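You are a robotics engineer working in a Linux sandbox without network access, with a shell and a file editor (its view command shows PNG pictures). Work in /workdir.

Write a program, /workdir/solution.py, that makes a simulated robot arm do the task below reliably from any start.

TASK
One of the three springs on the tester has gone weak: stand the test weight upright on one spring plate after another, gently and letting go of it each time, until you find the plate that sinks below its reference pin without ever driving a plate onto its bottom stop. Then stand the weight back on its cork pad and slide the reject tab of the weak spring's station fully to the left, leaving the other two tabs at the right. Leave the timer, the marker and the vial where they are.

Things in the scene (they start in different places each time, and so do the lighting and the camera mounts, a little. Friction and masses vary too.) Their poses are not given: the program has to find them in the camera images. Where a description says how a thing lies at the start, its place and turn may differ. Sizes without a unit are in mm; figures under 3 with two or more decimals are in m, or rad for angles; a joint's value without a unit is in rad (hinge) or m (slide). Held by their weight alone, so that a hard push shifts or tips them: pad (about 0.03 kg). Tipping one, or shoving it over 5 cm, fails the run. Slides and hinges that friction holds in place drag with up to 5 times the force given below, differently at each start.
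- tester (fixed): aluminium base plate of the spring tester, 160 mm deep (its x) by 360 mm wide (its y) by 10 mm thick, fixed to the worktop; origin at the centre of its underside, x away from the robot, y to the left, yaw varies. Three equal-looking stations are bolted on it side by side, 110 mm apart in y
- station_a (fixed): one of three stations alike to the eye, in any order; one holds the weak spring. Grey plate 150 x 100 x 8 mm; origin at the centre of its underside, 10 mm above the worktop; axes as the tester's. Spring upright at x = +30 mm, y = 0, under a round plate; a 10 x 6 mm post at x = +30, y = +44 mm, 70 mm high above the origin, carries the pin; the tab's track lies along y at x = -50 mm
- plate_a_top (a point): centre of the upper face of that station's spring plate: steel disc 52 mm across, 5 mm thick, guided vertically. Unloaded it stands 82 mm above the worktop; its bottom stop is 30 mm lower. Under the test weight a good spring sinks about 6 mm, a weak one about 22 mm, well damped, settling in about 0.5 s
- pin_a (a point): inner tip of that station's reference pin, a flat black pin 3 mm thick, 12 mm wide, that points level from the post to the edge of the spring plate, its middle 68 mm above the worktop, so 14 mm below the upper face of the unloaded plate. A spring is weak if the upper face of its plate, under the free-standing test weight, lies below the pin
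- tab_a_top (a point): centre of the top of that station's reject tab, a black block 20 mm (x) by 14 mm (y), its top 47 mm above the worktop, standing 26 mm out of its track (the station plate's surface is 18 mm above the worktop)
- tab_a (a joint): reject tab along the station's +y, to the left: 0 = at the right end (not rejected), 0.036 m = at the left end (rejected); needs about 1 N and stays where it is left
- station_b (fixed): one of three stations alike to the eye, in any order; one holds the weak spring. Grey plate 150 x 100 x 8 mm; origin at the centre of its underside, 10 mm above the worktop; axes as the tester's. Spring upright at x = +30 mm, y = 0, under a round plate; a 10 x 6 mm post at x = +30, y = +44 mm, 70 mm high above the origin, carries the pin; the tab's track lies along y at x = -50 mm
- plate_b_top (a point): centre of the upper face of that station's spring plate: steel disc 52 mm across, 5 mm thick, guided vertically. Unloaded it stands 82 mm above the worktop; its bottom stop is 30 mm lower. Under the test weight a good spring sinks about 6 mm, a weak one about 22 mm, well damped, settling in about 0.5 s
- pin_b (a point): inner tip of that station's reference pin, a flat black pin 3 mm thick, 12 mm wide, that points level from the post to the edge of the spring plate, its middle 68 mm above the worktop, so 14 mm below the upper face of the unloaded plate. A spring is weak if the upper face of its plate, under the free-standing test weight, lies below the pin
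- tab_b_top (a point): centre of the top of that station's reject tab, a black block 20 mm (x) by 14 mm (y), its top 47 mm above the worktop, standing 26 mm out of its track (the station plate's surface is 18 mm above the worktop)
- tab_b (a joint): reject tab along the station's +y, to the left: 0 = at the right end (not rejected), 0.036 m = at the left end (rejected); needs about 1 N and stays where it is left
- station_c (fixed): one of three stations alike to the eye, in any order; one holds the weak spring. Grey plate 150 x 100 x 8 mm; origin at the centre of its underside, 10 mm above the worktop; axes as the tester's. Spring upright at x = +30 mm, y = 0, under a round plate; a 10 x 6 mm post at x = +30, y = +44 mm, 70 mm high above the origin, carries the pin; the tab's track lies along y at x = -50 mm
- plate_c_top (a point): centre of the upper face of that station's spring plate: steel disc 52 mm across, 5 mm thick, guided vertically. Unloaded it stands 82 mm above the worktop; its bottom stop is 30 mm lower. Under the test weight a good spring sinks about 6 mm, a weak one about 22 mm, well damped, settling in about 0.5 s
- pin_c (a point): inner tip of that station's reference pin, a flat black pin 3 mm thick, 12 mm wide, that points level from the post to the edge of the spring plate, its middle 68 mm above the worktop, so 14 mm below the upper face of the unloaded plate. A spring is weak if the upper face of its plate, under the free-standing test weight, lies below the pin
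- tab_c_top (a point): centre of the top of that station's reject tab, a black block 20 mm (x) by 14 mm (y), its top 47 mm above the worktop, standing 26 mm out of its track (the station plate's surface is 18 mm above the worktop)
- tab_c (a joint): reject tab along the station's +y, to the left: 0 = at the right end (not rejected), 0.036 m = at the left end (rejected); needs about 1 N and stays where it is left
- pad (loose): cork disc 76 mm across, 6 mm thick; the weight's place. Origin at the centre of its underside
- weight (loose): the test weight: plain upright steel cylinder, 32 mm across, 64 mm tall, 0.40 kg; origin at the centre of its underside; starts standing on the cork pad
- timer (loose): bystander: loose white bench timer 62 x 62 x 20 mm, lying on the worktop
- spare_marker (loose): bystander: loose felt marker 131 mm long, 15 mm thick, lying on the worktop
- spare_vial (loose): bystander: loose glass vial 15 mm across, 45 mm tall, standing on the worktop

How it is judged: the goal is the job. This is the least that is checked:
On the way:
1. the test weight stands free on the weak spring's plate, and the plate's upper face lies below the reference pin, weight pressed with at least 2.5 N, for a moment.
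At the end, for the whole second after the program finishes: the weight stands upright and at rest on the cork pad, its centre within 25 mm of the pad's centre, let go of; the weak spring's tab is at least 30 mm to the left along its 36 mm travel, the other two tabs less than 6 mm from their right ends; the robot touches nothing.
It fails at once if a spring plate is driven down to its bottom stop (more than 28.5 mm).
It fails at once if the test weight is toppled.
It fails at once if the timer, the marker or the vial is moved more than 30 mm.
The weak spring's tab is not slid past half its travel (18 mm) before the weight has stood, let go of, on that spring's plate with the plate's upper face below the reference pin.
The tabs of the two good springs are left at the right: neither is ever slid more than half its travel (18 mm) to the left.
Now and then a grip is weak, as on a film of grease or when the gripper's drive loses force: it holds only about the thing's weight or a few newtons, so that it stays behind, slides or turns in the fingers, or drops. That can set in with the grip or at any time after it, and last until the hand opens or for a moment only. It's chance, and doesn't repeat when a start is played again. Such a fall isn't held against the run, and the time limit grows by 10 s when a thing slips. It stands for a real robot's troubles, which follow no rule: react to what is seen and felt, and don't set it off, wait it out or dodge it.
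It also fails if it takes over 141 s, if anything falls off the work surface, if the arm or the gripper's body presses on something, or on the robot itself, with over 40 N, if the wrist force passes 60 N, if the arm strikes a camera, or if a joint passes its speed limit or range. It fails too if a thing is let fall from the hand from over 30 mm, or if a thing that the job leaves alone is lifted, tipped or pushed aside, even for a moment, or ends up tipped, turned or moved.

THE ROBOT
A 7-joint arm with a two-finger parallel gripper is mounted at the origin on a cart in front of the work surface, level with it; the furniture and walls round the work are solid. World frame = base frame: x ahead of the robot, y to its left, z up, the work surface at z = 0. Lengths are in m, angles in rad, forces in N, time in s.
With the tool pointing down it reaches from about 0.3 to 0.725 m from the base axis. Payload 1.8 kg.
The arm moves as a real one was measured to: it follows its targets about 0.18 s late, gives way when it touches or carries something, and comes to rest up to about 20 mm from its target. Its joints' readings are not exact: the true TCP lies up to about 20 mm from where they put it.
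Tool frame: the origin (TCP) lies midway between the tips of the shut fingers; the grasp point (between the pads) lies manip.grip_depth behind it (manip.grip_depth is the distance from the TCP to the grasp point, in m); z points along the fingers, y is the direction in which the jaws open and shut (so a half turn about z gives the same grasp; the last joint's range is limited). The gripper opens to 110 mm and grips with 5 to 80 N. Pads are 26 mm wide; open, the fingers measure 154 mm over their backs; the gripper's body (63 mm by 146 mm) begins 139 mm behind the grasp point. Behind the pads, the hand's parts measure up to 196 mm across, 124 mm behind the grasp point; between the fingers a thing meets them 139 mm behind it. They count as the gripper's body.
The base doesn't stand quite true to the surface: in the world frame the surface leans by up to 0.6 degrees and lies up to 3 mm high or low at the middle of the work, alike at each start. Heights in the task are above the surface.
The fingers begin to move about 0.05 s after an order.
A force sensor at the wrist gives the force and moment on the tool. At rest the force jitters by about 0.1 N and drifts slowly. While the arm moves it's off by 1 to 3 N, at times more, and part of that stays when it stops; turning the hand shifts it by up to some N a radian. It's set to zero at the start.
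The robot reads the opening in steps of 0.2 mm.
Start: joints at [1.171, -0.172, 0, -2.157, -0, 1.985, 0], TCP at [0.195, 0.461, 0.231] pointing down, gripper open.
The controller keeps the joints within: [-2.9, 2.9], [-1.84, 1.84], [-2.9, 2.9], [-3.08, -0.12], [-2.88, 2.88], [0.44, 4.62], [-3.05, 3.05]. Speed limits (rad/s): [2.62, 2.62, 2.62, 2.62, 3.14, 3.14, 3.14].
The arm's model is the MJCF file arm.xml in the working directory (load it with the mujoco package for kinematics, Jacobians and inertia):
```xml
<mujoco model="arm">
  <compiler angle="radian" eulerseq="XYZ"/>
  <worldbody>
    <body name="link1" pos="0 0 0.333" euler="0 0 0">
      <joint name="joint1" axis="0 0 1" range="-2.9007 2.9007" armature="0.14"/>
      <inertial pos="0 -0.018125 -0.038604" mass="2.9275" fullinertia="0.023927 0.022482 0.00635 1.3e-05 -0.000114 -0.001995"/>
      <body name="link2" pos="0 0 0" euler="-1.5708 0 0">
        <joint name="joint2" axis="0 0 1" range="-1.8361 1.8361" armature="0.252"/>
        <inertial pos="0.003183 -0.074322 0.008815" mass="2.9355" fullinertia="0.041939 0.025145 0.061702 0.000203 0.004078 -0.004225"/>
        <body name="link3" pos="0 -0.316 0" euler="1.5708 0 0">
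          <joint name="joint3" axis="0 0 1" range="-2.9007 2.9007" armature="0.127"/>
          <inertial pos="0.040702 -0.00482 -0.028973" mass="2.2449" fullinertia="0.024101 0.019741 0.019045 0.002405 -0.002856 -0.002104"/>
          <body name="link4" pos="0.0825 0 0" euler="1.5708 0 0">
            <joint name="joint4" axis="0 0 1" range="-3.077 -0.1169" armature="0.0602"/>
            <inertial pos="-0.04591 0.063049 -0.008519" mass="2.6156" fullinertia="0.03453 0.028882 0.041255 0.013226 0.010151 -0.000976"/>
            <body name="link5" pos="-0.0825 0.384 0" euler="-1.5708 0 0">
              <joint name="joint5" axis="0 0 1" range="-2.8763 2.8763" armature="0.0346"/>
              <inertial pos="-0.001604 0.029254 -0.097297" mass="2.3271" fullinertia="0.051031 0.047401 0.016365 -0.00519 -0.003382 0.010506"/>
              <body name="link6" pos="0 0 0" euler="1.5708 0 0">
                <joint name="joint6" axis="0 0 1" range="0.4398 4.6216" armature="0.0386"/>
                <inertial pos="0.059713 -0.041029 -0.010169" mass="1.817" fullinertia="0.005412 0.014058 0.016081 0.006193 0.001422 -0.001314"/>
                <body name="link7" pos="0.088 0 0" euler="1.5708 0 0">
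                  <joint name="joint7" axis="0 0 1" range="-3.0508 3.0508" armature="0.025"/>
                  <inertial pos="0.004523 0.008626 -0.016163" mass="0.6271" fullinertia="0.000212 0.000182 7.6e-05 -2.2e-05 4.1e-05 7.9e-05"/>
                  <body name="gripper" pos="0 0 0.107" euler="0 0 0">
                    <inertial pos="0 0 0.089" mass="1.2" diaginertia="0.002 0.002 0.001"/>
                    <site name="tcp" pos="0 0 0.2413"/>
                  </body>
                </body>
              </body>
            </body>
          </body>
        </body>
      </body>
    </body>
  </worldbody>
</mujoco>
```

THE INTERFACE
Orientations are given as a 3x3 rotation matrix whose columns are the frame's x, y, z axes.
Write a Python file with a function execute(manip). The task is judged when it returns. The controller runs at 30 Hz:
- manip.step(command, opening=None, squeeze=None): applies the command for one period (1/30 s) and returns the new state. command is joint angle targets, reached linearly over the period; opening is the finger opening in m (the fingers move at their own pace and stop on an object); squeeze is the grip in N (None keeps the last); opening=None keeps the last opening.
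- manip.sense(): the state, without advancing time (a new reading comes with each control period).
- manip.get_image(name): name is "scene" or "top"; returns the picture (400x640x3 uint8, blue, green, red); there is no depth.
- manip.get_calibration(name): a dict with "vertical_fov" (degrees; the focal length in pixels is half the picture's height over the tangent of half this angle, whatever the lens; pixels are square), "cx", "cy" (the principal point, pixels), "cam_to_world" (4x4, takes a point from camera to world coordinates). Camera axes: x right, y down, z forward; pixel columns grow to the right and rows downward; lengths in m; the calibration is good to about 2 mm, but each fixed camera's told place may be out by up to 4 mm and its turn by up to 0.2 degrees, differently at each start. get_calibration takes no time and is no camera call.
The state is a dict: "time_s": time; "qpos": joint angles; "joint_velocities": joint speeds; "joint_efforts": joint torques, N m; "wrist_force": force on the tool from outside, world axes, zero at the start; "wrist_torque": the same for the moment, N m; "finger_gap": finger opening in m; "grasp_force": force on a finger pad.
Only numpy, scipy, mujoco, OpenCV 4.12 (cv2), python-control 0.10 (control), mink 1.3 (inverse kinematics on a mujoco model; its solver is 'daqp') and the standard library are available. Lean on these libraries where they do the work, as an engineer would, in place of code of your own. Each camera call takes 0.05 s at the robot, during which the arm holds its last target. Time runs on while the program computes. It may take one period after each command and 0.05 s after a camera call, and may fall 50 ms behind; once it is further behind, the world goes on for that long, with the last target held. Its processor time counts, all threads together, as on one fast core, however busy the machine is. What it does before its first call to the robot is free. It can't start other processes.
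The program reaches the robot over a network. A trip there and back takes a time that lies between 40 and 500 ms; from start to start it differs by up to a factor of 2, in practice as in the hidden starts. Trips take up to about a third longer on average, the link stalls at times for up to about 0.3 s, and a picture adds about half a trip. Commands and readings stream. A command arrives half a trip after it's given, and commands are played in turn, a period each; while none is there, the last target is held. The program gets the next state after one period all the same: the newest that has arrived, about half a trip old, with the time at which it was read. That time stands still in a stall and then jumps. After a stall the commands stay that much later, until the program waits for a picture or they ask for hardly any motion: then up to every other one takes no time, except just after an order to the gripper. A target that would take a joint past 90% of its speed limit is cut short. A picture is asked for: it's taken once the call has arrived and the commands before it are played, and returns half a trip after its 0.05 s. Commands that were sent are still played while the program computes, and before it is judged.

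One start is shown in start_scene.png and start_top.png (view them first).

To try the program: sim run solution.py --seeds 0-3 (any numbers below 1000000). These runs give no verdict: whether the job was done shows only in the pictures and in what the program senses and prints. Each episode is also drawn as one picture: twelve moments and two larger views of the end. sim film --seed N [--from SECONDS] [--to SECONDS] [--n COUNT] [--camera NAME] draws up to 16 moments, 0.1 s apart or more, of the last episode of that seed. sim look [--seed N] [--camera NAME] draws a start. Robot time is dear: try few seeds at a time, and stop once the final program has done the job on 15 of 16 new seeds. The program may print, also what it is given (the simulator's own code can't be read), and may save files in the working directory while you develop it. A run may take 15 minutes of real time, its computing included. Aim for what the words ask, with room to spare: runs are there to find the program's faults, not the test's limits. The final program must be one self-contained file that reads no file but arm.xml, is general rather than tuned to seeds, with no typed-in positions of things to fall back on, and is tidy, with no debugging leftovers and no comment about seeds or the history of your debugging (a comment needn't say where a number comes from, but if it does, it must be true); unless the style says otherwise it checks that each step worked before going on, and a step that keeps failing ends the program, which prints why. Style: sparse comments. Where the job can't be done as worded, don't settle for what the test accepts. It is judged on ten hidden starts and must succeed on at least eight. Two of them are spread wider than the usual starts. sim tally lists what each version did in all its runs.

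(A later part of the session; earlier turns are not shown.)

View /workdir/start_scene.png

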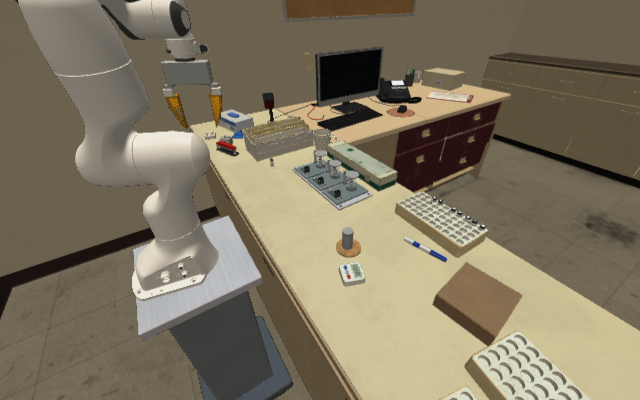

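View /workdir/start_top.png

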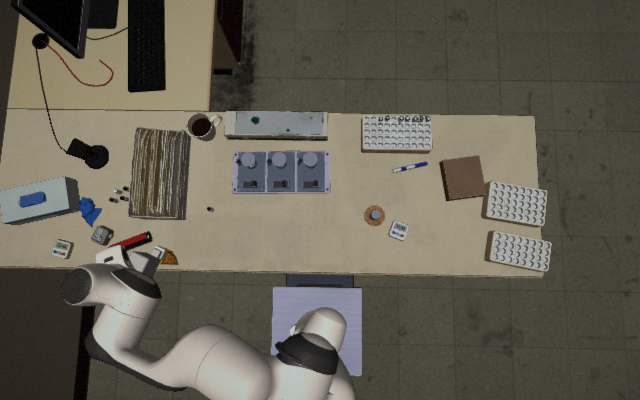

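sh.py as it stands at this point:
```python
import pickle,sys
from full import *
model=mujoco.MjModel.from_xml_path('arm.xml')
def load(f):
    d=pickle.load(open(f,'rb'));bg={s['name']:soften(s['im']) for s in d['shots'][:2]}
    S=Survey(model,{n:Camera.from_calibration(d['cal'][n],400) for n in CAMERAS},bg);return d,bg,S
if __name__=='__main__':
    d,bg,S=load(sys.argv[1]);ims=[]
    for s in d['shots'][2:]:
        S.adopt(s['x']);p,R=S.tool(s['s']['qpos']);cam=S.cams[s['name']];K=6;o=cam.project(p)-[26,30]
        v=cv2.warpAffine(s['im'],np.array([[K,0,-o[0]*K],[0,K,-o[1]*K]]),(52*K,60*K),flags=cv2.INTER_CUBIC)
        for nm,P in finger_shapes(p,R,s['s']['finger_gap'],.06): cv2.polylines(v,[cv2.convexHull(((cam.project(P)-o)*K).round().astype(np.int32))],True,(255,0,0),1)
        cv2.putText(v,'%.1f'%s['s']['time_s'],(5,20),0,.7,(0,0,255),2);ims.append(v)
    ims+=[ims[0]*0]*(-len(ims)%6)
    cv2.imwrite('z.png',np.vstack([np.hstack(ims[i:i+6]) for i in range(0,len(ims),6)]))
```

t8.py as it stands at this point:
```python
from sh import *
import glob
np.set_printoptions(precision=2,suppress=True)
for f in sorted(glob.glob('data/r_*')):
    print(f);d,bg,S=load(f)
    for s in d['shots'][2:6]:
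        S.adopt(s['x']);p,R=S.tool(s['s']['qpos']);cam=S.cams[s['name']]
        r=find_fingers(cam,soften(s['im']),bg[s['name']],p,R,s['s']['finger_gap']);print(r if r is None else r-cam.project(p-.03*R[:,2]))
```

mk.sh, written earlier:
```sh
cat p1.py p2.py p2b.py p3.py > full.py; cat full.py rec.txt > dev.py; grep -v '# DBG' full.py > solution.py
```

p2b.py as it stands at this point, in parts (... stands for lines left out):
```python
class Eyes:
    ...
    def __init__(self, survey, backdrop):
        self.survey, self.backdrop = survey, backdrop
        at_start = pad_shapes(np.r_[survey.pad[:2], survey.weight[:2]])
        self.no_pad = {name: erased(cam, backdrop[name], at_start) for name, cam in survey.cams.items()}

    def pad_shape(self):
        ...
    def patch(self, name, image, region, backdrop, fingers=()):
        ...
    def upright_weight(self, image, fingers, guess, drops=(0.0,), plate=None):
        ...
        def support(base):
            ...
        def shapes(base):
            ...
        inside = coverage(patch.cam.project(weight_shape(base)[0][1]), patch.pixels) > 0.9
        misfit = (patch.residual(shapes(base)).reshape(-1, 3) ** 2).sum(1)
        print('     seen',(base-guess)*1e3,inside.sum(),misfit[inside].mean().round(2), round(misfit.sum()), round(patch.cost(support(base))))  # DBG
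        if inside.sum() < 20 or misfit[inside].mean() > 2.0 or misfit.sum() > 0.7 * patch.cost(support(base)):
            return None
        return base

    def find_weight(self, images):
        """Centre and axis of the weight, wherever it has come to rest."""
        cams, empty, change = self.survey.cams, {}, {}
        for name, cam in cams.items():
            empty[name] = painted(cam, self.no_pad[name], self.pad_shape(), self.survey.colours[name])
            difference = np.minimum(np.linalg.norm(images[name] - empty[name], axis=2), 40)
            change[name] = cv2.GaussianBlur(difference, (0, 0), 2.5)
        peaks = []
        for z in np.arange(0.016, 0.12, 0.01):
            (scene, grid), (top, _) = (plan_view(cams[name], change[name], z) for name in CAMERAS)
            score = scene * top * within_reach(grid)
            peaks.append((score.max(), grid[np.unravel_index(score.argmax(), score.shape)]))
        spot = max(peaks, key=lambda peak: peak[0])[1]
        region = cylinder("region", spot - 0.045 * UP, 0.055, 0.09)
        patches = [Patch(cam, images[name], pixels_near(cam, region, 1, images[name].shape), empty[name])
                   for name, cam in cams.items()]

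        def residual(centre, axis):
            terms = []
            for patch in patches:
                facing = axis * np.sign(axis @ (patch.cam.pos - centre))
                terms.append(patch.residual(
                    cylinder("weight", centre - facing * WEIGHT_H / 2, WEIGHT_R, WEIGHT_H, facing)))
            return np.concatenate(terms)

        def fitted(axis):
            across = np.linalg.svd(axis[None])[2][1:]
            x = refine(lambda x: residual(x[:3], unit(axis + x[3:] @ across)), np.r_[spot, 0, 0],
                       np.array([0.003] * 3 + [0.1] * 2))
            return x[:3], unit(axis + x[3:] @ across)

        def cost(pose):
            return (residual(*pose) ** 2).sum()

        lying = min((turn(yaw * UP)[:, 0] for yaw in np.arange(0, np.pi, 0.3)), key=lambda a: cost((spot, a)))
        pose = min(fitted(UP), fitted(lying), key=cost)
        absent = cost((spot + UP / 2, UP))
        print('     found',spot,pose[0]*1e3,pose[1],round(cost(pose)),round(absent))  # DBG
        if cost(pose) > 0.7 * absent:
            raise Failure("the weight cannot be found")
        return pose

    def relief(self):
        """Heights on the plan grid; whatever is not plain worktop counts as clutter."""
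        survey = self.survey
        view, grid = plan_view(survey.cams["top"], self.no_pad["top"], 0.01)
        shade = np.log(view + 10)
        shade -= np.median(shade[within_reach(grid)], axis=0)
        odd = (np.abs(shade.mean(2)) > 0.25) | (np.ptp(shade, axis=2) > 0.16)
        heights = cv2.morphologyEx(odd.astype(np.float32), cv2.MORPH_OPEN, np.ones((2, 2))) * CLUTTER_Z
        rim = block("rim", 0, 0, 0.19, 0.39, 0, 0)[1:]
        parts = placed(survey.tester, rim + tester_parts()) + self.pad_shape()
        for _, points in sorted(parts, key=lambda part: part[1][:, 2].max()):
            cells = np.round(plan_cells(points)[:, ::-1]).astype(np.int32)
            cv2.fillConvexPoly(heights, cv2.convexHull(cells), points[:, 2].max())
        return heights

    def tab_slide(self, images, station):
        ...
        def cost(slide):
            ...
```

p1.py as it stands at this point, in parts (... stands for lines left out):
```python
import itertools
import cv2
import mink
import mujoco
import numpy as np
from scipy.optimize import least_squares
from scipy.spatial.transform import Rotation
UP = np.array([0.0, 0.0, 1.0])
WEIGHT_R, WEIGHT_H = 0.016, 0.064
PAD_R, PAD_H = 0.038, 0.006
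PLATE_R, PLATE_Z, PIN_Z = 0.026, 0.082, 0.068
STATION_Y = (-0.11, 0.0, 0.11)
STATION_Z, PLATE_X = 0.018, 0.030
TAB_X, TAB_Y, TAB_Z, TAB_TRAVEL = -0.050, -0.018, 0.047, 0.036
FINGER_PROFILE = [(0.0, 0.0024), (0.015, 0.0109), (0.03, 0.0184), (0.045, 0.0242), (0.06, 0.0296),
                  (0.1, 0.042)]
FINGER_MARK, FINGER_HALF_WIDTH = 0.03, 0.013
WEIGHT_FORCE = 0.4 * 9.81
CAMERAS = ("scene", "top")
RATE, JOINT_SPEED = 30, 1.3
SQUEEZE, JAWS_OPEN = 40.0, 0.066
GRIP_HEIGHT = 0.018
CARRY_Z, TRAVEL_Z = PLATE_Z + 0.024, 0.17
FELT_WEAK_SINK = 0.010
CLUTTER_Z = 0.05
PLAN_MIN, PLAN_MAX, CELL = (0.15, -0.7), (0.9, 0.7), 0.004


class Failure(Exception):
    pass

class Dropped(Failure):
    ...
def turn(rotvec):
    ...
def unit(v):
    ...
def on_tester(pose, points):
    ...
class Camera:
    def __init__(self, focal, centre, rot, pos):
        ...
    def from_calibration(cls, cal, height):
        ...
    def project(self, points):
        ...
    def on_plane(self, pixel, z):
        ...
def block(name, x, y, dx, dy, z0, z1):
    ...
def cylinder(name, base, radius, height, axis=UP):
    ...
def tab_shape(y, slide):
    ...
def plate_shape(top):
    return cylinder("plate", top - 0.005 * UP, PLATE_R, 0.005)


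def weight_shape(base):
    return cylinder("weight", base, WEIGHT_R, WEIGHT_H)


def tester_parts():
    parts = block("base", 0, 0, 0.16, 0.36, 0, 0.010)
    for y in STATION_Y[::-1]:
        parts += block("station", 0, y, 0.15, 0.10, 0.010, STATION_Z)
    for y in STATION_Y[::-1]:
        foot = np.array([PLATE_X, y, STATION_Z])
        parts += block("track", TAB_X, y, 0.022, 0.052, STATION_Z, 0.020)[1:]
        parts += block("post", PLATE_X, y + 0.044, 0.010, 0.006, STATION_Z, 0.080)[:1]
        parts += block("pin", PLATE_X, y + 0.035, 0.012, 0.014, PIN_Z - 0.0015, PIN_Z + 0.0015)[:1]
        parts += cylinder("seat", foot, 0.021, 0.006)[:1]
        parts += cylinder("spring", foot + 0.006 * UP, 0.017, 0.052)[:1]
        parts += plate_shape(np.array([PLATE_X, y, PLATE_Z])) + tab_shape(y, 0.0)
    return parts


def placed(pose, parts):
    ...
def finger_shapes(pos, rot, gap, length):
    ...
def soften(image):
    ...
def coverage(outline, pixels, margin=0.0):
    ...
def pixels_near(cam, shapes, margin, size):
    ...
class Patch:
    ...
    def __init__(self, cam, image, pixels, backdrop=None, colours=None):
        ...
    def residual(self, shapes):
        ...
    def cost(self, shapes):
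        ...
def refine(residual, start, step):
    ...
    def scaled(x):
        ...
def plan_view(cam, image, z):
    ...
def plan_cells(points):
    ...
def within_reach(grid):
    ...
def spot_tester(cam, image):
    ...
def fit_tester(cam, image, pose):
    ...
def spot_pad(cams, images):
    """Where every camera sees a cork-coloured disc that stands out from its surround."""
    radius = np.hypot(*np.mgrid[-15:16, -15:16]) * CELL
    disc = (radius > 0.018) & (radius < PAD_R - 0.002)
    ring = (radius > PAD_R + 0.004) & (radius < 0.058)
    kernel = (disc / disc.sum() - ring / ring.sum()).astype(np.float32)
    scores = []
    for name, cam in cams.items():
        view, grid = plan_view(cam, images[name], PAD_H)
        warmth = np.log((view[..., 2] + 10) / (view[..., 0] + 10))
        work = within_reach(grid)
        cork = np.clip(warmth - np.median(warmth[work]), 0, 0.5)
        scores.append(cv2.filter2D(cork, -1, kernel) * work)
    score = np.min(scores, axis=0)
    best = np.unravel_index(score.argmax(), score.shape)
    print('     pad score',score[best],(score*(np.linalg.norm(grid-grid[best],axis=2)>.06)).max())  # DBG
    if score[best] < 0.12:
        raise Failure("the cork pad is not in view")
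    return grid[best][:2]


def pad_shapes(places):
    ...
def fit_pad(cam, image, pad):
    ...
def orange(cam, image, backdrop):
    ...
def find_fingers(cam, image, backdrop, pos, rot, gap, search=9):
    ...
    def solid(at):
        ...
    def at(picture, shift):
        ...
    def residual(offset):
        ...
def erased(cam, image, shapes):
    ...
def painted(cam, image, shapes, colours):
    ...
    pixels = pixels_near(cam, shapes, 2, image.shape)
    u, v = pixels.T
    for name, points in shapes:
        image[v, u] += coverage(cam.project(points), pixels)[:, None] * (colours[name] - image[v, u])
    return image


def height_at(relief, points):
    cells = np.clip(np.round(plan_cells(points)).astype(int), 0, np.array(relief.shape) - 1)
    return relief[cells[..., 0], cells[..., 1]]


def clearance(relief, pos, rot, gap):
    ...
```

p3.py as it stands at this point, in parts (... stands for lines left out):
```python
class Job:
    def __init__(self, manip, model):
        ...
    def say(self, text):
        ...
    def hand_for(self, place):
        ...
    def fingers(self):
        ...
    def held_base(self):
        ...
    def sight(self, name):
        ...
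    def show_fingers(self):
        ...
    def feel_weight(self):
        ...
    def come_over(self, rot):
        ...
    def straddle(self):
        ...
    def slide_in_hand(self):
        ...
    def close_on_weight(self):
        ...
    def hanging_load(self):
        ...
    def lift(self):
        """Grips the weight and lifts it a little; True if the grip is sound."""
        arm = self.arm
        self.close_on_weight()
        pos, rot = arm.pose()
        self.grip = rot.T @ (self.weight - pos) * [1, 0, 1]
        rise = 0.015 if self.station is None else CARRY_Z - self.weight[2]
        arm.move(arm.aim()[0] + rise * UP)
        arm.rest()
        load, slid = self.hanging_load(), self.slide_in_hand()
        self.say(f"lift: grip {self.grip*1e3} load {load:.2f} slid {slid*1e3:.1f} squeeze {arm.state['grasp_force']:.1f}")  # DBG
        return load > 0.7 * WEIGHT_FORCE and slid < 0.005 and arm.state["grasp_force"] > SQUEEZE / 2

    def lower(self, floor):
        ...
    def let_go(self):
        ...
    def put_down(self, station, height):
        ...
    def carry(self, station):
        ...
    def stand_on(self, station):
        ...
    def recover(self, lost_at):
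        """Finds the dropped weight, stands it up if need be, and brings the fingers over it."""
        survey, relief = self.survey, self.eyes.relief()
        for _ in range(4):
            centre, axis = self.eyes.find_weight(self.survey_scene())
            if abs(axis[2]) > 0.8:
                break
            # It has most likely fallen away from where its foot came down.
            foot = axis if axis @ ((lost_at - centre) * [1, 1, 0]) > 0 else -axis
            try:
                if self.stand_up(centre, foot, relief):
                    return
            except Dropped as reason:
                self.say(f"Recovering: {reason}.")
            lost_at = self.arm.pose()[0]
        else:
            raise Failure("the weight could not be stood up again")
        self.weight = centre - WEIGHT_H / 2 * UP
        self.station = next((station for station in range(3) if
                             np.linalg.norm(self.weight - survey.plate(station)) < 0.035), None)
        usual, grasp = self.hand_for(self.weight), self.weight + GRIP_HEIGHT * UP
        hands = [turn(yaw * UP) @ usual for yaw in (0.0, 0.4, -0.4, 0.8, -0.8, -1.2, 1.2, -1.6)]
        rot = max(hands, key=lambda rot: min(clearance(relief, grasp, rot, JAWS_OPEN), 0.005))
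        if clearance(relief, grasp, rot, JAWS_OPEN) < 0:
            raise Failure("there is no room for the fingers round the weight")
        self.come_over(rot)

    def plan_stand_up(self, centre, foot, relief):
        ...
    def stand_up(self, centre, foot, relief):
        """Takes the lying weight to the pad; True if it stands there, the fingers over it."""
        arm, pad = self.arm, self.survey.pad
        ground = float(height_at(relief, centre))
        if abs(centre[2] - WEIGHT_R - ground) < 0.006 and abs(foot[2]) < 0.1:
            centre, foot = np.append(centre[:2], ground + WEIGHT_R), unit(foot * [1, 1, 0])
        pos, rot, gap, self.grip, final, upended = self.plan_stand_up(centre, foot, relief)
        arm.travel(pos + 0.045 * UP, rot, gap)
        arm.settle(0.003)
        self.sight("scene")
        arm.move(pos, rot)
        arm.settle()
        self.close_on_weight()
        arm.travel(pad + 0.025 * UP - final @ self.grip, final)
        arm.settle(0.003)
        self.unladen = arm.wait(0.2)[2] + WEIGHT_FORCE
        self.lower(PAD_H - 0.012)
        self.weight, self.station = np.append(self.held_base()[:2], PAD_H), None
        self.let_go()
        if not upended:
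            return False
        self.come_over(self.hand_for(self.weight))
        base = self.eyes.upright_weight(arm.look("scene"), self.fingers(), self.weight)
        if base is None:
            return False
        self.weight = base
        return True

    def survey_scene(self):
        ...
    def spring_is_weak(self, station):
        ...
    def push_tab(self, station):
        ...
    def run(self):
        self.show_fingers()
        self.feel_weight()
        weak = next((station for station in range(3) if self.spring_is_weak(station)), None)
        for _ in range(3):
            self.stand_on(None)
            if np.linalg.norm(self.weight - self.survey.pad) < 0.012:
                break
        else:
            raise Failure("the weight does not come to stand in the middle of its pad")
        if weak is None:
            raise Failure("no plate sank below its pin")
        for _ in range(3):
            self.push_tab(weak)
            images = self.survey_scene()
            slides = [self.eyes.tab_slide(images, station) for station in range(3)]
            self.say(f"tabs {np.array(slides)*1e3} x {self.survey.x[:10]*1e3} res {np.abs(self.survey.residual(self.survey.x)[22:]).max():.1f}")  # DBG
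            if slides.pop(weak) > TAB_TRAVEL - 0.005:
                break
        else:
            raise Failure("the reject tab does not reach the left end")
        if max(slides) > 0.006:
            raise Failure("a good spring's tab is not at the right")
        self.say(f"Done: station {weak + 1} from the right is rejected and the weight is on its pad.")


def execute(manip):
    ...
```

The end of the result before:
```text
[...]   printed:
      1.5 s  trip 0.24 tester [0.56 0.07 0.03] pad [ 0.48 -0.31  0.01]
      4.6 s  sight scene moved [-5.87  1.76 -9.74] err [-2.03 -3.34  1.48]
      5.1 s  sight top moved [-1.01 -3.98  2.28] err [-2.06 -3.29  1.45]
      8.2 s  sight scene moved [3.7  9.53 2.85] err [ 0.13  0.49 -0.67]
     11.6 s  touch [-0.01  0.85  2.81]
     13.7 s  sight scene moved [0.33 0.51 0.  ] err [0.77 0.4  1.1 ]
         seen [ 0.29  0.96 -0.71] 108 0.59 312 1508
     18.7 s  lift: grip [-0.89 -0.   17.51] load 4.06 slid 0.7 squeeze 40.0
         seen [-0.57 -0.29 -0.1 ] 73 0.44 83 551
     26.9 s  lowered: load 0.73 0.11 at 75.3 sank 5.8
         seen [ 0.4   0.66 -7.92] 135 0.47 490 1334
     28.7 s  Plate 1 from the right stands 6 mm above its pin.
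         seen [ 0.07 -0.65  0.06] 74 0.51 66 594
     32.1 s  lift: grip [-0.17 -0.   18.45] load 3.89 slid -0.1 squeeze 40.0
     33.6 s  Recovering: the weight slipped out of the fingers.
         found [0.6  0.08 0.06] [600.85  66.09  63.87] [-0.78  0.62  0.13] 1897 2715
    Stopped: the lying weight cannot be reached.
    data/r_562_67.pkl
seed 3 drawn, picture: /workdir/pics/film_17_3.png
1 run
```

```bash
cd /workdir; cat > t9.py <<'E'
from sh import *
np.set_printoptions(precision=2,suppress=True)
rows=[]
for f in sys.argv[1:]:
    d,bg,S=load(f);E=Eyes(S,bg);sh=d['shots']
    for i in range(5,len(sh)):
      if sh[i]['name']=='top' and (i<len(sh)-1 or len(sh)<14):
        S.adopt(sh[i]['x']);im={s['name']:soften(s['im']) for s in sh[i-1:i+1]}
        try:c,a=E.find_weight(im)
        except Failure as e: print(e);continue
        row=[]
        for s in sh[i-1:i+1]:
            cam=S.cams[s['name']];K=9;o=cam.project(c)-[26,26]
            v=cv2.warpAffine(s['im'],np.array([[K,0,-o[0]*K],[0,K,-o[1]*K]]),(52*K,52*K),flags=cv2.INTER_CUBIC);row.append(v.copy())
            for nm,P in cylinder('w',c-a*.032,.016,.064,a): cv2.polylines(v,[cv2.convexHull(((cam.project(P)-o)*K).round().astype(np.int32))],True,(0,0,255),1)
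            row.append(v)
        rows.append(np.hstack(row))
cv2.imwrite('z.png',np.vstack(rows))
E
python t9.py data/r_541_110.pkl data/r_562_67.pkl; cp data/r_541_110.pkl data/d1.pkl; cp data/r_562_67.pkl data/d2.pkl; sim film --seed 6 --from 22 --to 62 --n 16
```

View /workdir/z.png

```text
     tester score 0.7626660466194153
     pad score 0.24429086 0.08306717
     found [ 0.59 -0.14  0.02] [ 602.47 -131.09   11.25] [ 0.92 -0.21  0.34] 1262 2283
     tester score 0.7650240659713745
     pad score 0.28180456 0.16074826
     found [0.6  0.08 0.06] [600.85  66.09  63.87] [-0.78  0.62  0.13] 1897 2715
picture: /workdir/pics/part_0_6.png
```

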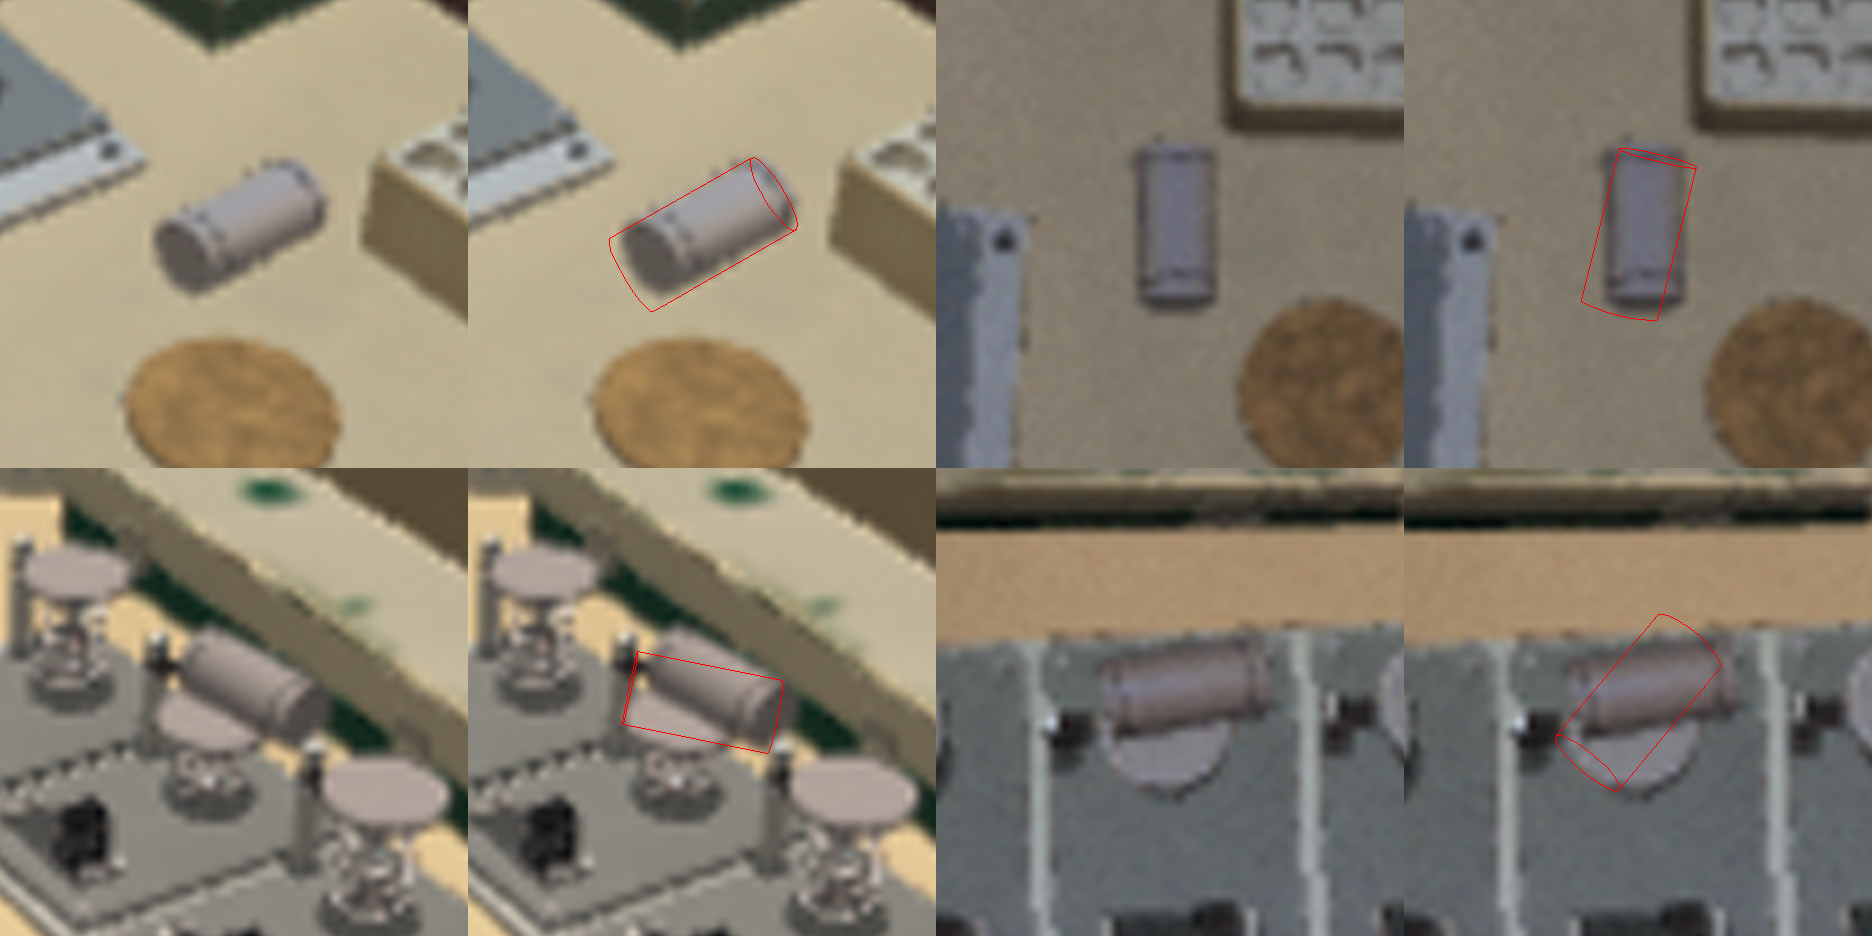

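```bash
cd /workdir; python - <<'E'
s=open('p2b.py').read()
a=s.index("    def find_weight");b=s.index("    def relief")
s=s[:a]+'''    def without_weight(self, images):
        """The scene as it would look without the weight, and the heights of the three plates."""
        survey = self.survey

        def view(name, station, z):
            cam, image, shapes = survey.cams[name], self.no_pad[name], self.pad_shape()
            if z < PLATE_Z:
                image = erased(cam, image, plate_shape(survey.plate(station)))
                shapes += plate_shape(np.append(survey.plate(station)[:2], z))
            return painted(cam, image, shapes, survey.colours[name])

        options = [(0, PLATE_Z)] + [(station, PLATE_Z - sink) for station in range(3) for sink in SINKS]
        station, z = min(options, key=lambda option: change(images["scene"], view("scene", *option)).sum())
        return {name: view(name, station, z) for name in CAMERAS}, np.where(np.arange(3) == station, z, PLATE_Z)

    def find_weight(self, images, empty):
        """Centre and axis of the weight, wherever it has come to rest."""
        cams = self.survey.cams
        changes = {name: cv2.GaussianBlur(change(images[name], empty[name]), (0, 0), 3) for name in cams}
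        peaks = []
        for z in np.arange(0.016, 0.12, 0.01):
            (scene, grid), (top, _) = (plan_view(cams[name], changes[name], z) for name in CAMERAS)
            score = scene * top * within_reach(grid)
            peaks.append((score.max(), grid[np.unravel_index(score.argmax(), score.shape)]))
        spot = max(peaks, key=lambda peak: peak[0])[1]
        region = cylinder("region", spot - 0.04 * UP, 0.055, 0.08)
        patches = [Patch(cam, images[name], pixels_near(cam, region, 1, images[name].shape), empty[name])
                   for name, cam in cams.items()]

        def residual(centre, axis):
            return np.concatenate([patch.residual(shaded_weight(centre, axis, patch.cam.pos))
                                   for patch in patches])

        def cost(pose):
            return (residual(*pose) ** 2).sum()

        def fitted(centre, axis, tilt_spread):
            across = np.linalg.svd(axis[None])[2][1:]

            def pose(x):
                return x[:3], unit(axis + x[3:] @ across)

            def terms(x):
                return np.r_[residual(*pose(x)), (pose(x)[1] - axis) * tilted / tilt_spread]

            tilted = np.array([1, 1, 1] if axis[2] > 0.9 else [0, 0, 1])
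            return pose(refine(terms, np.r_[centre, 0, 0], np.array([0.003] * 3 + [0.1] * 2)))

        axes = [UP] + [turn(yaw * UP)[:, 0] for yaw in np.arange(5) * np.pi / 5]
        pose = fitted(*min((fitted(spot, axis, 0.003) for axis in axes), key=cost), 0.04)
        absent = cost((spot + UP / 2, UP))
        print('     found',spot,pose[0]*1e3,pose[1],round(cost(pose)),round(absent))  # DBG
        if cost(pose) > 0.7 * absent:
            raise Failure("the weight cannot be found")
        return pose

'''+s[b:]
s=s.replace("def relief(self):","def relief(self, plate_heights):").replace("rim + tester_parts())","rim + tester_parts(plate_heights))")
open('p2b.py','w').write(s)

s=open('p1.py').read()
s=s.replace("def tester_parts():","def tester_parts(plate_heights=(PLATE_Z,) * 3):")
s=s.replace('''    for y in STATION_Y[::-1]:
        foot''','''    for y, z in zip(STATION_Y[::-1], plate_heights[::-1]):
        foot''').replace("0.017, 0.052)[:1]","0.017, z - 0.030)[:1]").replace("plate_shape(np.array([PLATE_X, y, PLATE_Z]))","plate_shape(np.array([PLATE_X, y, z]))")
s=s.replace("FELT_WEAK_SINK = 0.010\n","SINKS, FELT_WEAK_SINK = (0.006, 0.022), 0.010\n")
s=s.replace('''def tester_parts(''','''def shaded_weight(centre, axis, eye):
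    """The weight in any attitude, its side split into lengthwise bands of their own shade."""
    axis = axis * np.sign(axis @ (eye - centre))
    across = unit(np.cross(axis, eye - centre))
    front, base = np.cross(across, axis), centre - axis * WEIGHT_H / 2
    side, top = cylinder("weight", base, WEIGHT_R, WEIGHT_H, axis)
    bands = []
    for first in (-1.2, -0.5, 0.0, 0.5):
        angle = np.linspace(first, first + (0.5 if -1 < first < 0.4 else 0.7), 3)[:, None]
        arc = base + WEIGHT_R * (np.cos(angle) * front + np.sin(angle) * across)
        bands.append((f"band {first}", np.vstack([arc, arc + WEIGHT_H * axis])))
    return [side, *bands, top]


def tester_parts(''')
s=s.replace('''    for first in (-1.2, -0.5, 0.0, 0.5):
        angle = np.linspace(first, first + (0.5 if -1 < first < 0.4 else 0.7), 3)[:, None]
''','''    for first, last in itertools.pairwise((-1.0, -0.45, 0.0, 0.45, 1.0)):
        angle = np.linspace(first, last, 3)[:, None]
''')
s=s.replace('''def height_at(''','''def change(image, other):
    return np.clip(np.linalg.norm(image - other, axis=2) - 8, 0, 20)


def height_at(''')
open('p1.py','w').write(s)
s=open('p3.py').read()
s=s.replace('''        survey, relief = self.survey, self.eyes.relief()
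        for _ in range(4):
            centre, axis = self.eyes.find_weight(self.survey_scene())
''','''        survey, eyes = self.survey, self.eyes
        for _ in range(4):
            images = self.survey_scene()
            empty, plate_heights = eyes.without_weight(images)
            centre, axis = eyes.find_weight(images, empty)
            relief = eyes.relief(plate_heights)
''')
open('p3.py','w').write(s)
E
sh mk.sh; sed -i 's/try:c,a=E.find_weight(im)/t0=time.process_time();em,ph=E.without_weight(im);print(ph*1e3)\n        try:c,a=E.find_weight(im,em);print(time.process_time()-t0)/; s/^rows=/import time\nrows=/; s/ and (i<len(sh)-1 or len(sh)<14)//' t9.py; OMP_NUM_THREADS=1 python t9.py data/d1.pkl data/d2.pkl
```

View /workdir/z.png

View /workdir/pics/part_0_6.png

```text
     tester score 0.7626660466194153
     pad score 0.24429086 0.08306717
[82. 82. 82.]
     found [ 0.59 -0.13  0.02] [ 605.76 -132.14   14.32] [ 1.    0.06 -0.01] 424 2255
0.788762253
[82. 82. 82.]
     found [ 0.54 -0.2   0.05] [ 540.77 -196.4    38.69] [-0.01 -0.02  1.  ] 399 2442
0.7569022400000001
     tester score 0.7650240659713745
     pad score 0.28180456 0.16074826
[82. 82. 82.]
     found [0.6  0.07 0.07] [604.9   63.09  70.99] [-0.16  0.99  0.02] 1044 2715
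0.8767965180000004
```

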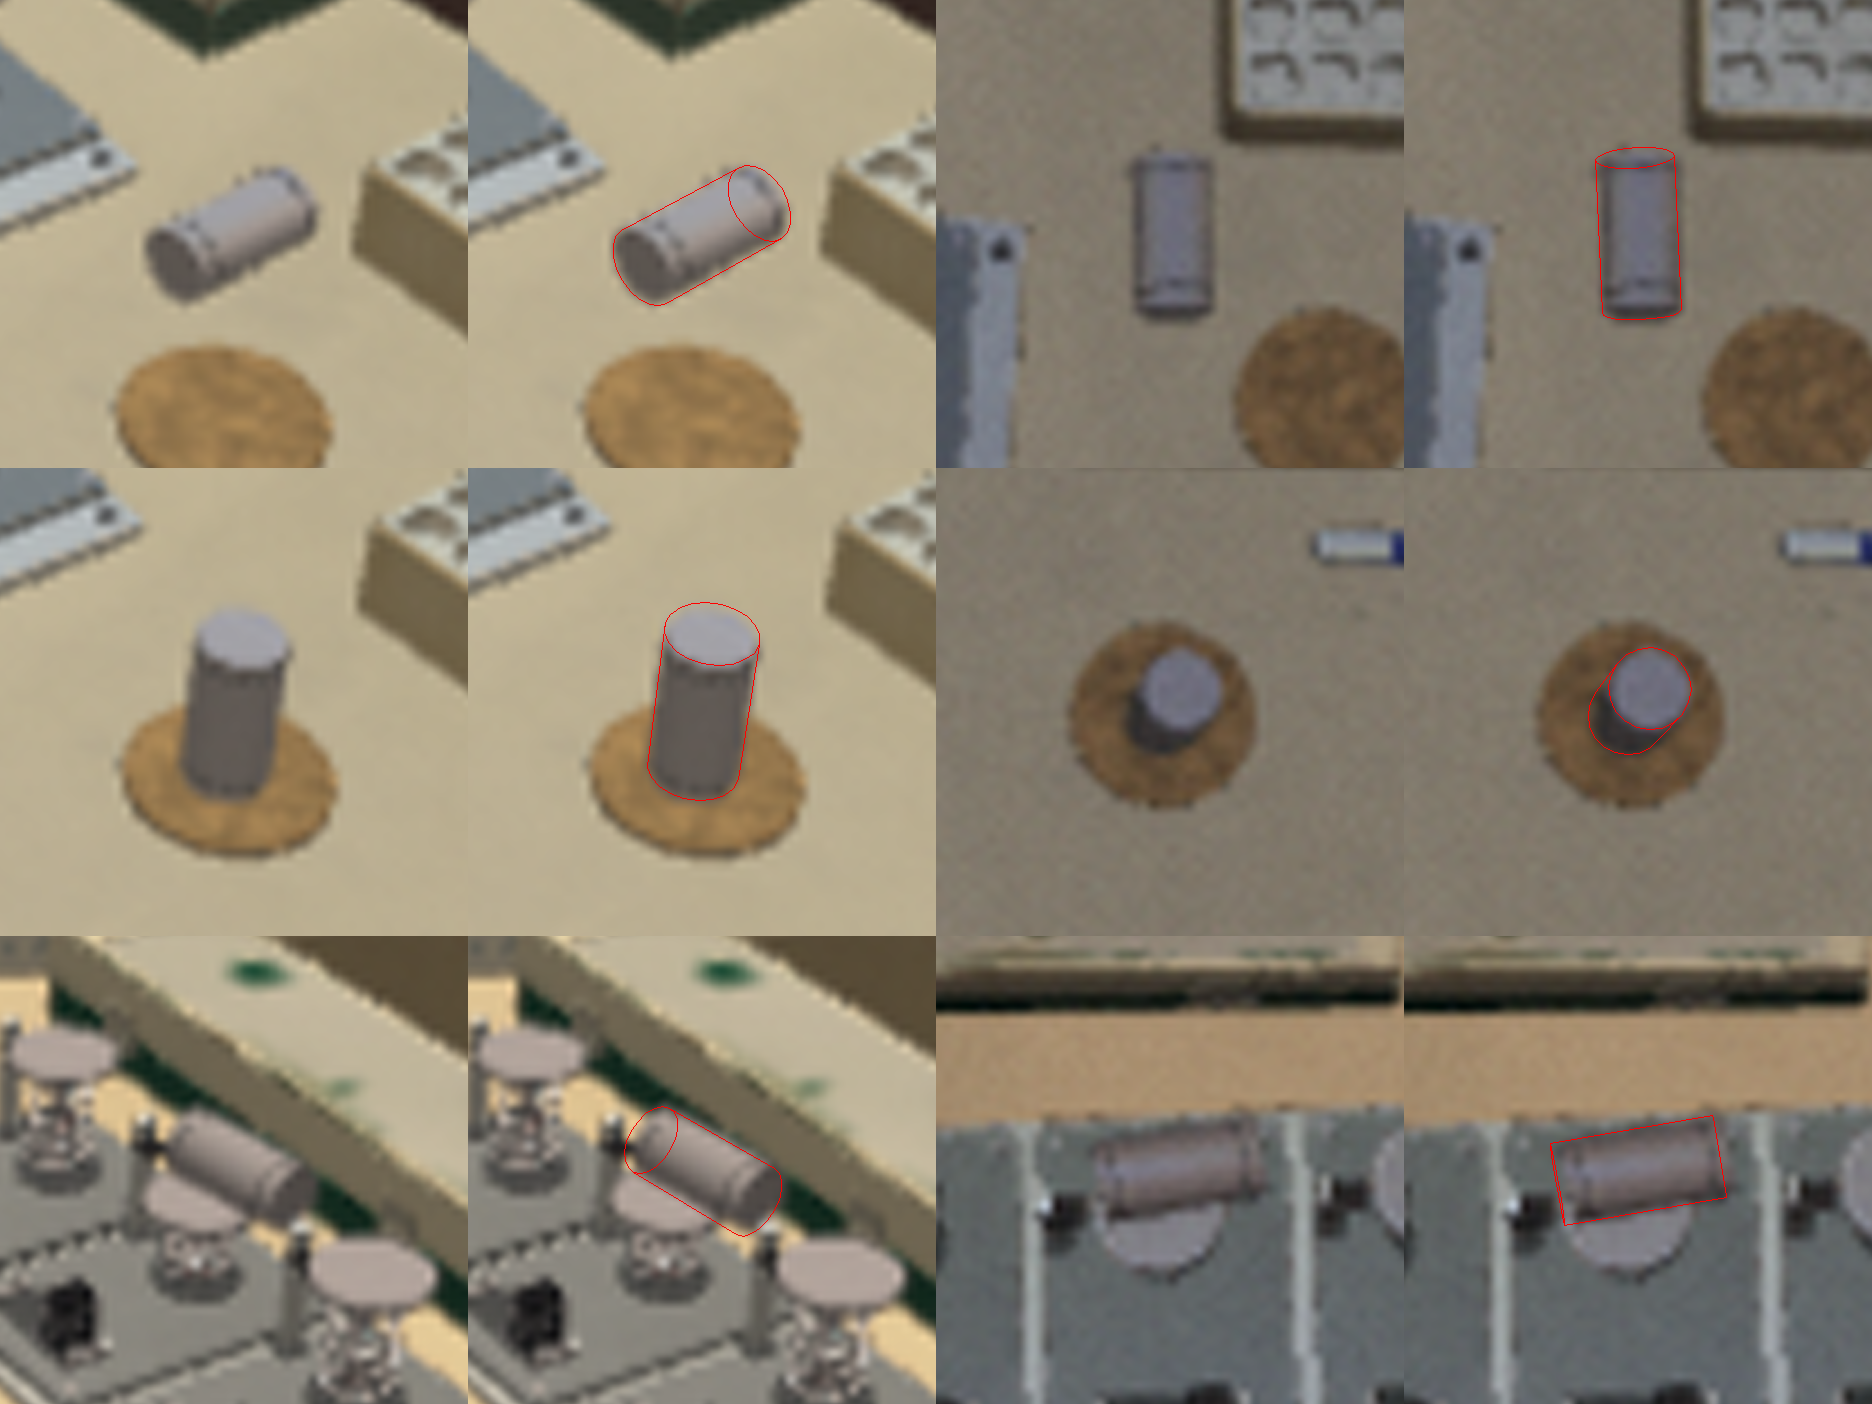

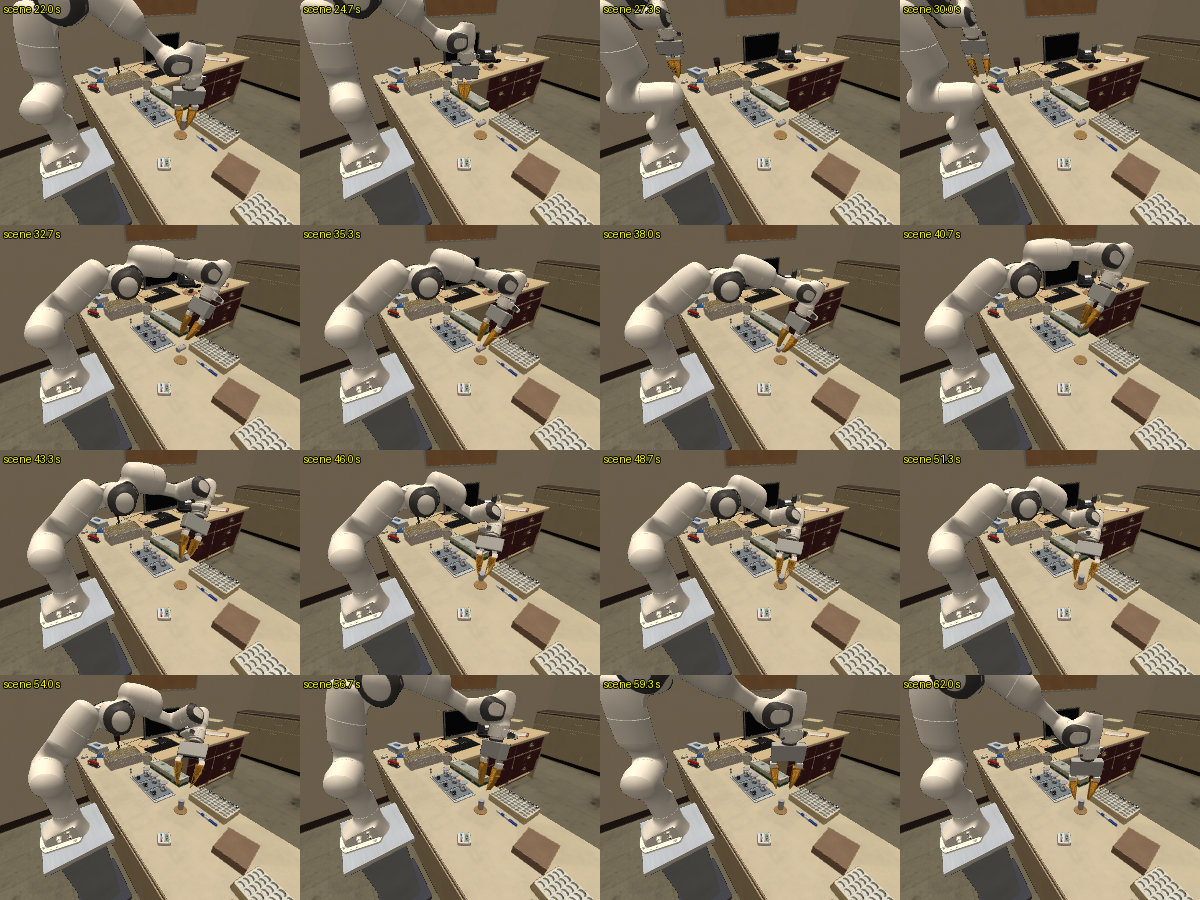

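```bash
cd /workdir; python - <<'E'
s=open('p2b.py').read()
a=s.index("    def without_weight");b=s.index("    def find_weight")
s=s[:a]+s[b:]
s=s.replace("def find_weight(self, images, empty):","def find_weight(self, images):")
s=s.replace('''        cams = self.survey.cams
        changes''','''        cams = self.survey.cams
        empty = {name: painted(cam, self.no_pad[name], self.pad_shape(), self.survey.colours[name])
                 for name, cam in cams.items()}
        changes''')
s=s.replace("self.survey, self.backdrop = survey, backdrop","self.survey = survey")
s=s.replace('''            across = np.linalg.svd(axis[None])[2][1:]

''','''            across = np.linalg.svd(axis[None])[2][1:]
            tilting = np.array([1, 1, 1] if axis[2] > 0.9 else [0, 0, 1])

''').replace("* tilted /","* tilting /").replace("            tilted = np.array([1, 1, 1] if axis[2] > 0.9 else [0, 0, 1])\n","")
open('p2b.py','w').write(s)
s=open('p1.py').read()
s=s.replace("disc / disc.sum() - ring / ring.sum()","disc / disc.sum() - 1.6 * ring / ring.sum()").replace("< 0.12:","< 0.08:").replace("30, 1.3","30, 1.55")
open('p1.py','w').write(s)
s=open('p3.py').read()
s=s.replace('''        survey, eyes = self.survey, self.eyes
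        for _ in range(4):
            images = self.survey_scene()
            empty, plate_heights = eyes.without_weight(images)
            centre, axis = eyes.find_weight(images, empty)
            relief = eyes.relief(plate_heights)
            if abs(axis[2]) > 0.8:
                break
''','''        for _ in range(4):
            centre, axis = self.eyes.find_weight(self.survey_scene())
            upright = abs(axis[2]) > 0.8
            self.weight = centre - (WEIGHT_H / 2 if upright else WEIGHT_R) * UP
            self.station, plate_heights = None, [PLATE_Z] * 3
            for station in range(3):
                off = self.weight - self.survey.plate(station)
                if np.hypot(*off[:2]) < PLATE_R + 0.004 and off[2] > -0.035:
                    self.weight[2] = PLATE_Z - min(SINKS, key=lambda sink: abs(sink + off[2]))
                    self.station, plate_heights[station] = station, self.weight[2]
            relief = self.eyes.relief(plate_heights)
            if upright:
                break
''')
a=s.index("        self.weight = centre - WEIGHT_H / 2 * UP\n");b=s.index("        usual, grasp")
s=s[:a]+s[b:]
s=s.replace("WEIGHT_R - ground) < 0.006","WEIGHT_R - ground) < 0.008").replace("slid < 0.005","slid < 0.007")
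s=s.replace('''        self.say(f"Done''','''        if self.eyes.upright_weight(images["scene"], [], self.weight) is None:
            raise Failure("the weight is no longer on its pad")
        self.say(f"Done''')
open('p3.py','w').write(s)
E
cat >> inj.txt <<'E'


def weaken(plan):
    close = Job.close_on_weight
    st = dict(n=0, gap=None)
    def c(self):
        st['n'] += 1
        st['gap'] = plan.get(st['n'])
        m = self.arm.manip
        if not hasattr(m, 'orig2'):
            m.orig2 = m.step
            def s(q, **k):
                if st['gap'] and k['opening'] < st['gap']: k['opening'] = st['gap']
                return m.orig2(q, **k)
            m.step = s
        return close(self)
    Job.close_on_weight = c
E
sh mk.sh; python t8.py | grep pad | tr -d '\n' | sed 's/ *pad score/;/g'; echo
(cat dev.py inj.txt; echo "weaken({1:.0318,3:.0318})") > inj1.py; (cat dev.py inj.txt; echo "inject({2:(22,7,.045)})") > inj2.py;  (cat dev.py inj.txt; echo "inject({2:(32,7,.045)})") > inj3.py
(sim run inj1.py --seeds 4; sim run inj2.py --seeds 3; sim run inj3.py --seeds 1) | grep -v 'core\|score\|sight'
```

```text
; 0.2827142 0.10769579; 0.2537633 0.10392574; 0.25295144 0.10775172; 0.2315268 0.033358883; 0.24276079 0.07783748; 0.27937752 0.08568926; 0.27937752 0.08568926; 0.24276079 0.07783748; 0.24923491 0.1027151; 0.31818727 0.09847478; 0.29156616 0.08825587; 0.27542907 0.10541038
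seed 4: ran (80.13 s, 0.84 s of it while the program computed)
  peaks (forces smoothed over 0.04 s; joint_speed as a share of its limit): {'wrist_N': 11.5, 'joint_speed': 0.59}
  printed:
      1.8 s  trip 0.32 tester [ 0.52  0.   -0.17] pad [ 0.54 -0.28  0.01]
     11.5 s  touch [0.07 0.76 5.13]
         seen [ -1.1    1.53 -23.69] 151 0.39 216 1507
     19.2 s  lift: grip [-0.69 -0.   40.58] load 0.84 slid 23.7 squeeze 0.3
     19.2 s  The grip is weak: putting the weight back to grip it anew.
     19.8 s  lowered: load 0.78 0.81 at 5.0 sank 0.0
         seen [-1.97  1.36 -0.  ] 195 0.42 312 2163
         seen [-0.94  0.52  0.15] 117 0.45 210 1355
     26.6 s  lift: grip [-0.69 -0.   16.85] load 4.22 slid -0.1 squeeze 40.0
         seen [-0.08  0.38  0.04] 109 0.3 73 1384
     36.0 s  lowered: load 0.77 0.43 at 62.8 sank 16.9
         seen [ -0.27   0.61 -22.74] 157 0.36 547 2638
     38.0 s  Plate 1 from the right stands 9 mm below its pin.
         seen [  1.68   6.3  -63.61] 145 0.24 349 2248
     42.3 s  lift: grip [-0.43 -0.   83.27] load 0.02 slid 63.6 squeeze 0.0
     42.3 s  The grip is weak: putting the weight back to grip it anew.
     42.9 s  lowered: load -0.02 -0.10 at 53.2 sank -0.0
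         seen [ -2.75   2.7  -24.44] 158 0.37 614 2682
         seen [-1.47  0.2   0.17] 113 0.41 83 1296
     50.5 s  lift: grip [ 0.25 -0.   16.54] load 3.99 slid -0.2 squeeze 40.0
         seen [-0.07  0.76 -2.03] 120 0.44 202 1498
     58.3 s  lowered: load 0.47 -1.85 at 3.1 sank 0.2
         seen [-2.86 -0.64 -0.  ] 201 0.42 313 2043
     72.0 s  pushed [ 6.7  38.15  0.77] 0.06439999999999999 [-1.11 -7.14 -0.02]
     78.5 s  tabs [36.  1.  1.] x [ -1.02  -4.39   5.78 -17.21  32.8   -1.96   0.    -0.73  -0.18   0.83] res 0.7
         seen [-0.   -0.26 -0.  ] 200 0.25 254 1957
     78.5 s  Done: station 1 from the right is rejected and the weight is on its pad.
    data/r_525_3.pkl
seed 4 drawn, picture: /workdir/pics/film_18_4.png
1 run
seed 3: ran (40.13 s, 1.42 s of it while the program computed)
  peaks (forces smoothed over 0.04 s; joint_speed as a share of its limit): {'wrist_N': 4.9, 'joint_speed': 0.51}
  printed:
      1.5 s  trip 0.24 tester [0.56 0.07 0.03] pad [ 0.48 -0.31  0.01]
     11.2 s  touch [-0.02  0.83  2.93]
         seen [ 0.27  1.06 -0.6 ] 108 0.63 309 1501
     18.4 s  lift: grip [-0.9  -0.   17.21] load 4.01 slid 0.6 squeeze 40.0
         seen [-0.47 -0.31 -0.19] 71 0.47 81 539
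     26.5 s  lowered: load 0.72 0.01 at 75.4 sank 5.1
         seen [ 0.32  0.44 -8.  ] 135 0.48 491 1340
     28.4 s  Plate 1 from the right stands 6 mm above its pin.
         seen [-0.18 -0.82  0.29] 74 0.51 71 579
     31.8 s  lift: grip [-0.43 -0.   18.18] load 3.85 slid -0.3 squeeze 40.0
     33.3 s  Recovering: the weight slipped out of the fingers.
         found [0.65 0.08 0.03] [655.14  67.95  23.19] [-0.01  1.    0.02] 702 1968
    Stopped: the lying weight cannot be reached.
    data/r_562_67.pkl
seed 3 drawn, picture: /workdir/pics/film_19_3.png
1 run
seed 1: ran (107.19 s, 1.6 s of it while the program computed)
  peaks (forces smoothed over 0.04 s; joint_speed as a share of its limit): {'wrist_N': 10.75, 'joint_speed': 0.61}
  printed:
      1.6 s  trip 0.27 tester [0.46 0.17 0.18] pad [ 0.46 -0.28  0.01]
     11.9 s  touch [-0.14  0.91  3.77]
         seen [ 0.31  1.59 -2.43] 77 0.51 204 1149
     19.3 s  lift: grip [-0.78 -0.   19.11] load 3.97 slid 2.4 squeeze 40.0
         seen [-0.9   0.66  2.06] 71 0.39 51 995
     29.4 s  lowered: load 0.77 0.60 at 63.0 sank 17.2
         seen [ -0.74  -0.63 -23.4 ] 126 0.55 362 1882
     31.4 s  Plate 1 from the right stands 9 mm below its pin.
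         seen [-0.48  1.1  -0.12] 69 0.5 63 1011
     35.2 s  lift: grip [-1.68 -0.   20.73] load 3.83 slid 0.1 squeeze 40.0
     37.1 s  Recovering: the weight slipped out of the fingers.
         found [ 0.52 -0.16  0.02] [ 517.33 -152.88   13.33] [-0.47  0.88  0.01] 334 3380
     42.6 s  plan slant 0.8 gap 0.058 same end 1 over [-0.55  0.76 -0.01 -1.11  0.37  1.2   0.55] n 4
     63.8 s  lowered: load 0.56 -2.64 at 3.5 sank 0.6
         seen [-0.21  1.24 -0.  ] 224 0.85 444 2754
         seen [-0.    1.43 -1.66] 74 0.42 192 1114
     77.2 s  lift: grip [ 0.96 -0.   20.15] load 4.04 slid 1.7 squeeze 40.0
         seen [-0.04  1.68  0.09] 75 0.45 210 1175
     85.6 s  lowered: load 0.65 -2.24 at 4.4 sank 0.4
         seen [-1.15  0.8  -0.  ] 226 0.76 377 2542
     99.2 s  pushed [-4.94 38.17  3.39] 0.06379999999999998 [ 1.71 -6.71 -0.16]
    105.6 s  tabs [35.  2.  0.] x [  2.27  -1.77   1.56 -13.77  29.11  -3.38   0.    -0.69   0.82   1.25] res 1.2
         seen [ 0.2  -0.17 -0.  ] 227 0.74 405 2650
    105.6 s  Done: station 1 from the right is rejected and the weight is on its pad.
    data/r_456_164.pkl
seed 1 drawn, picture: /workdir/pics/film_20_1.png
1 run
```

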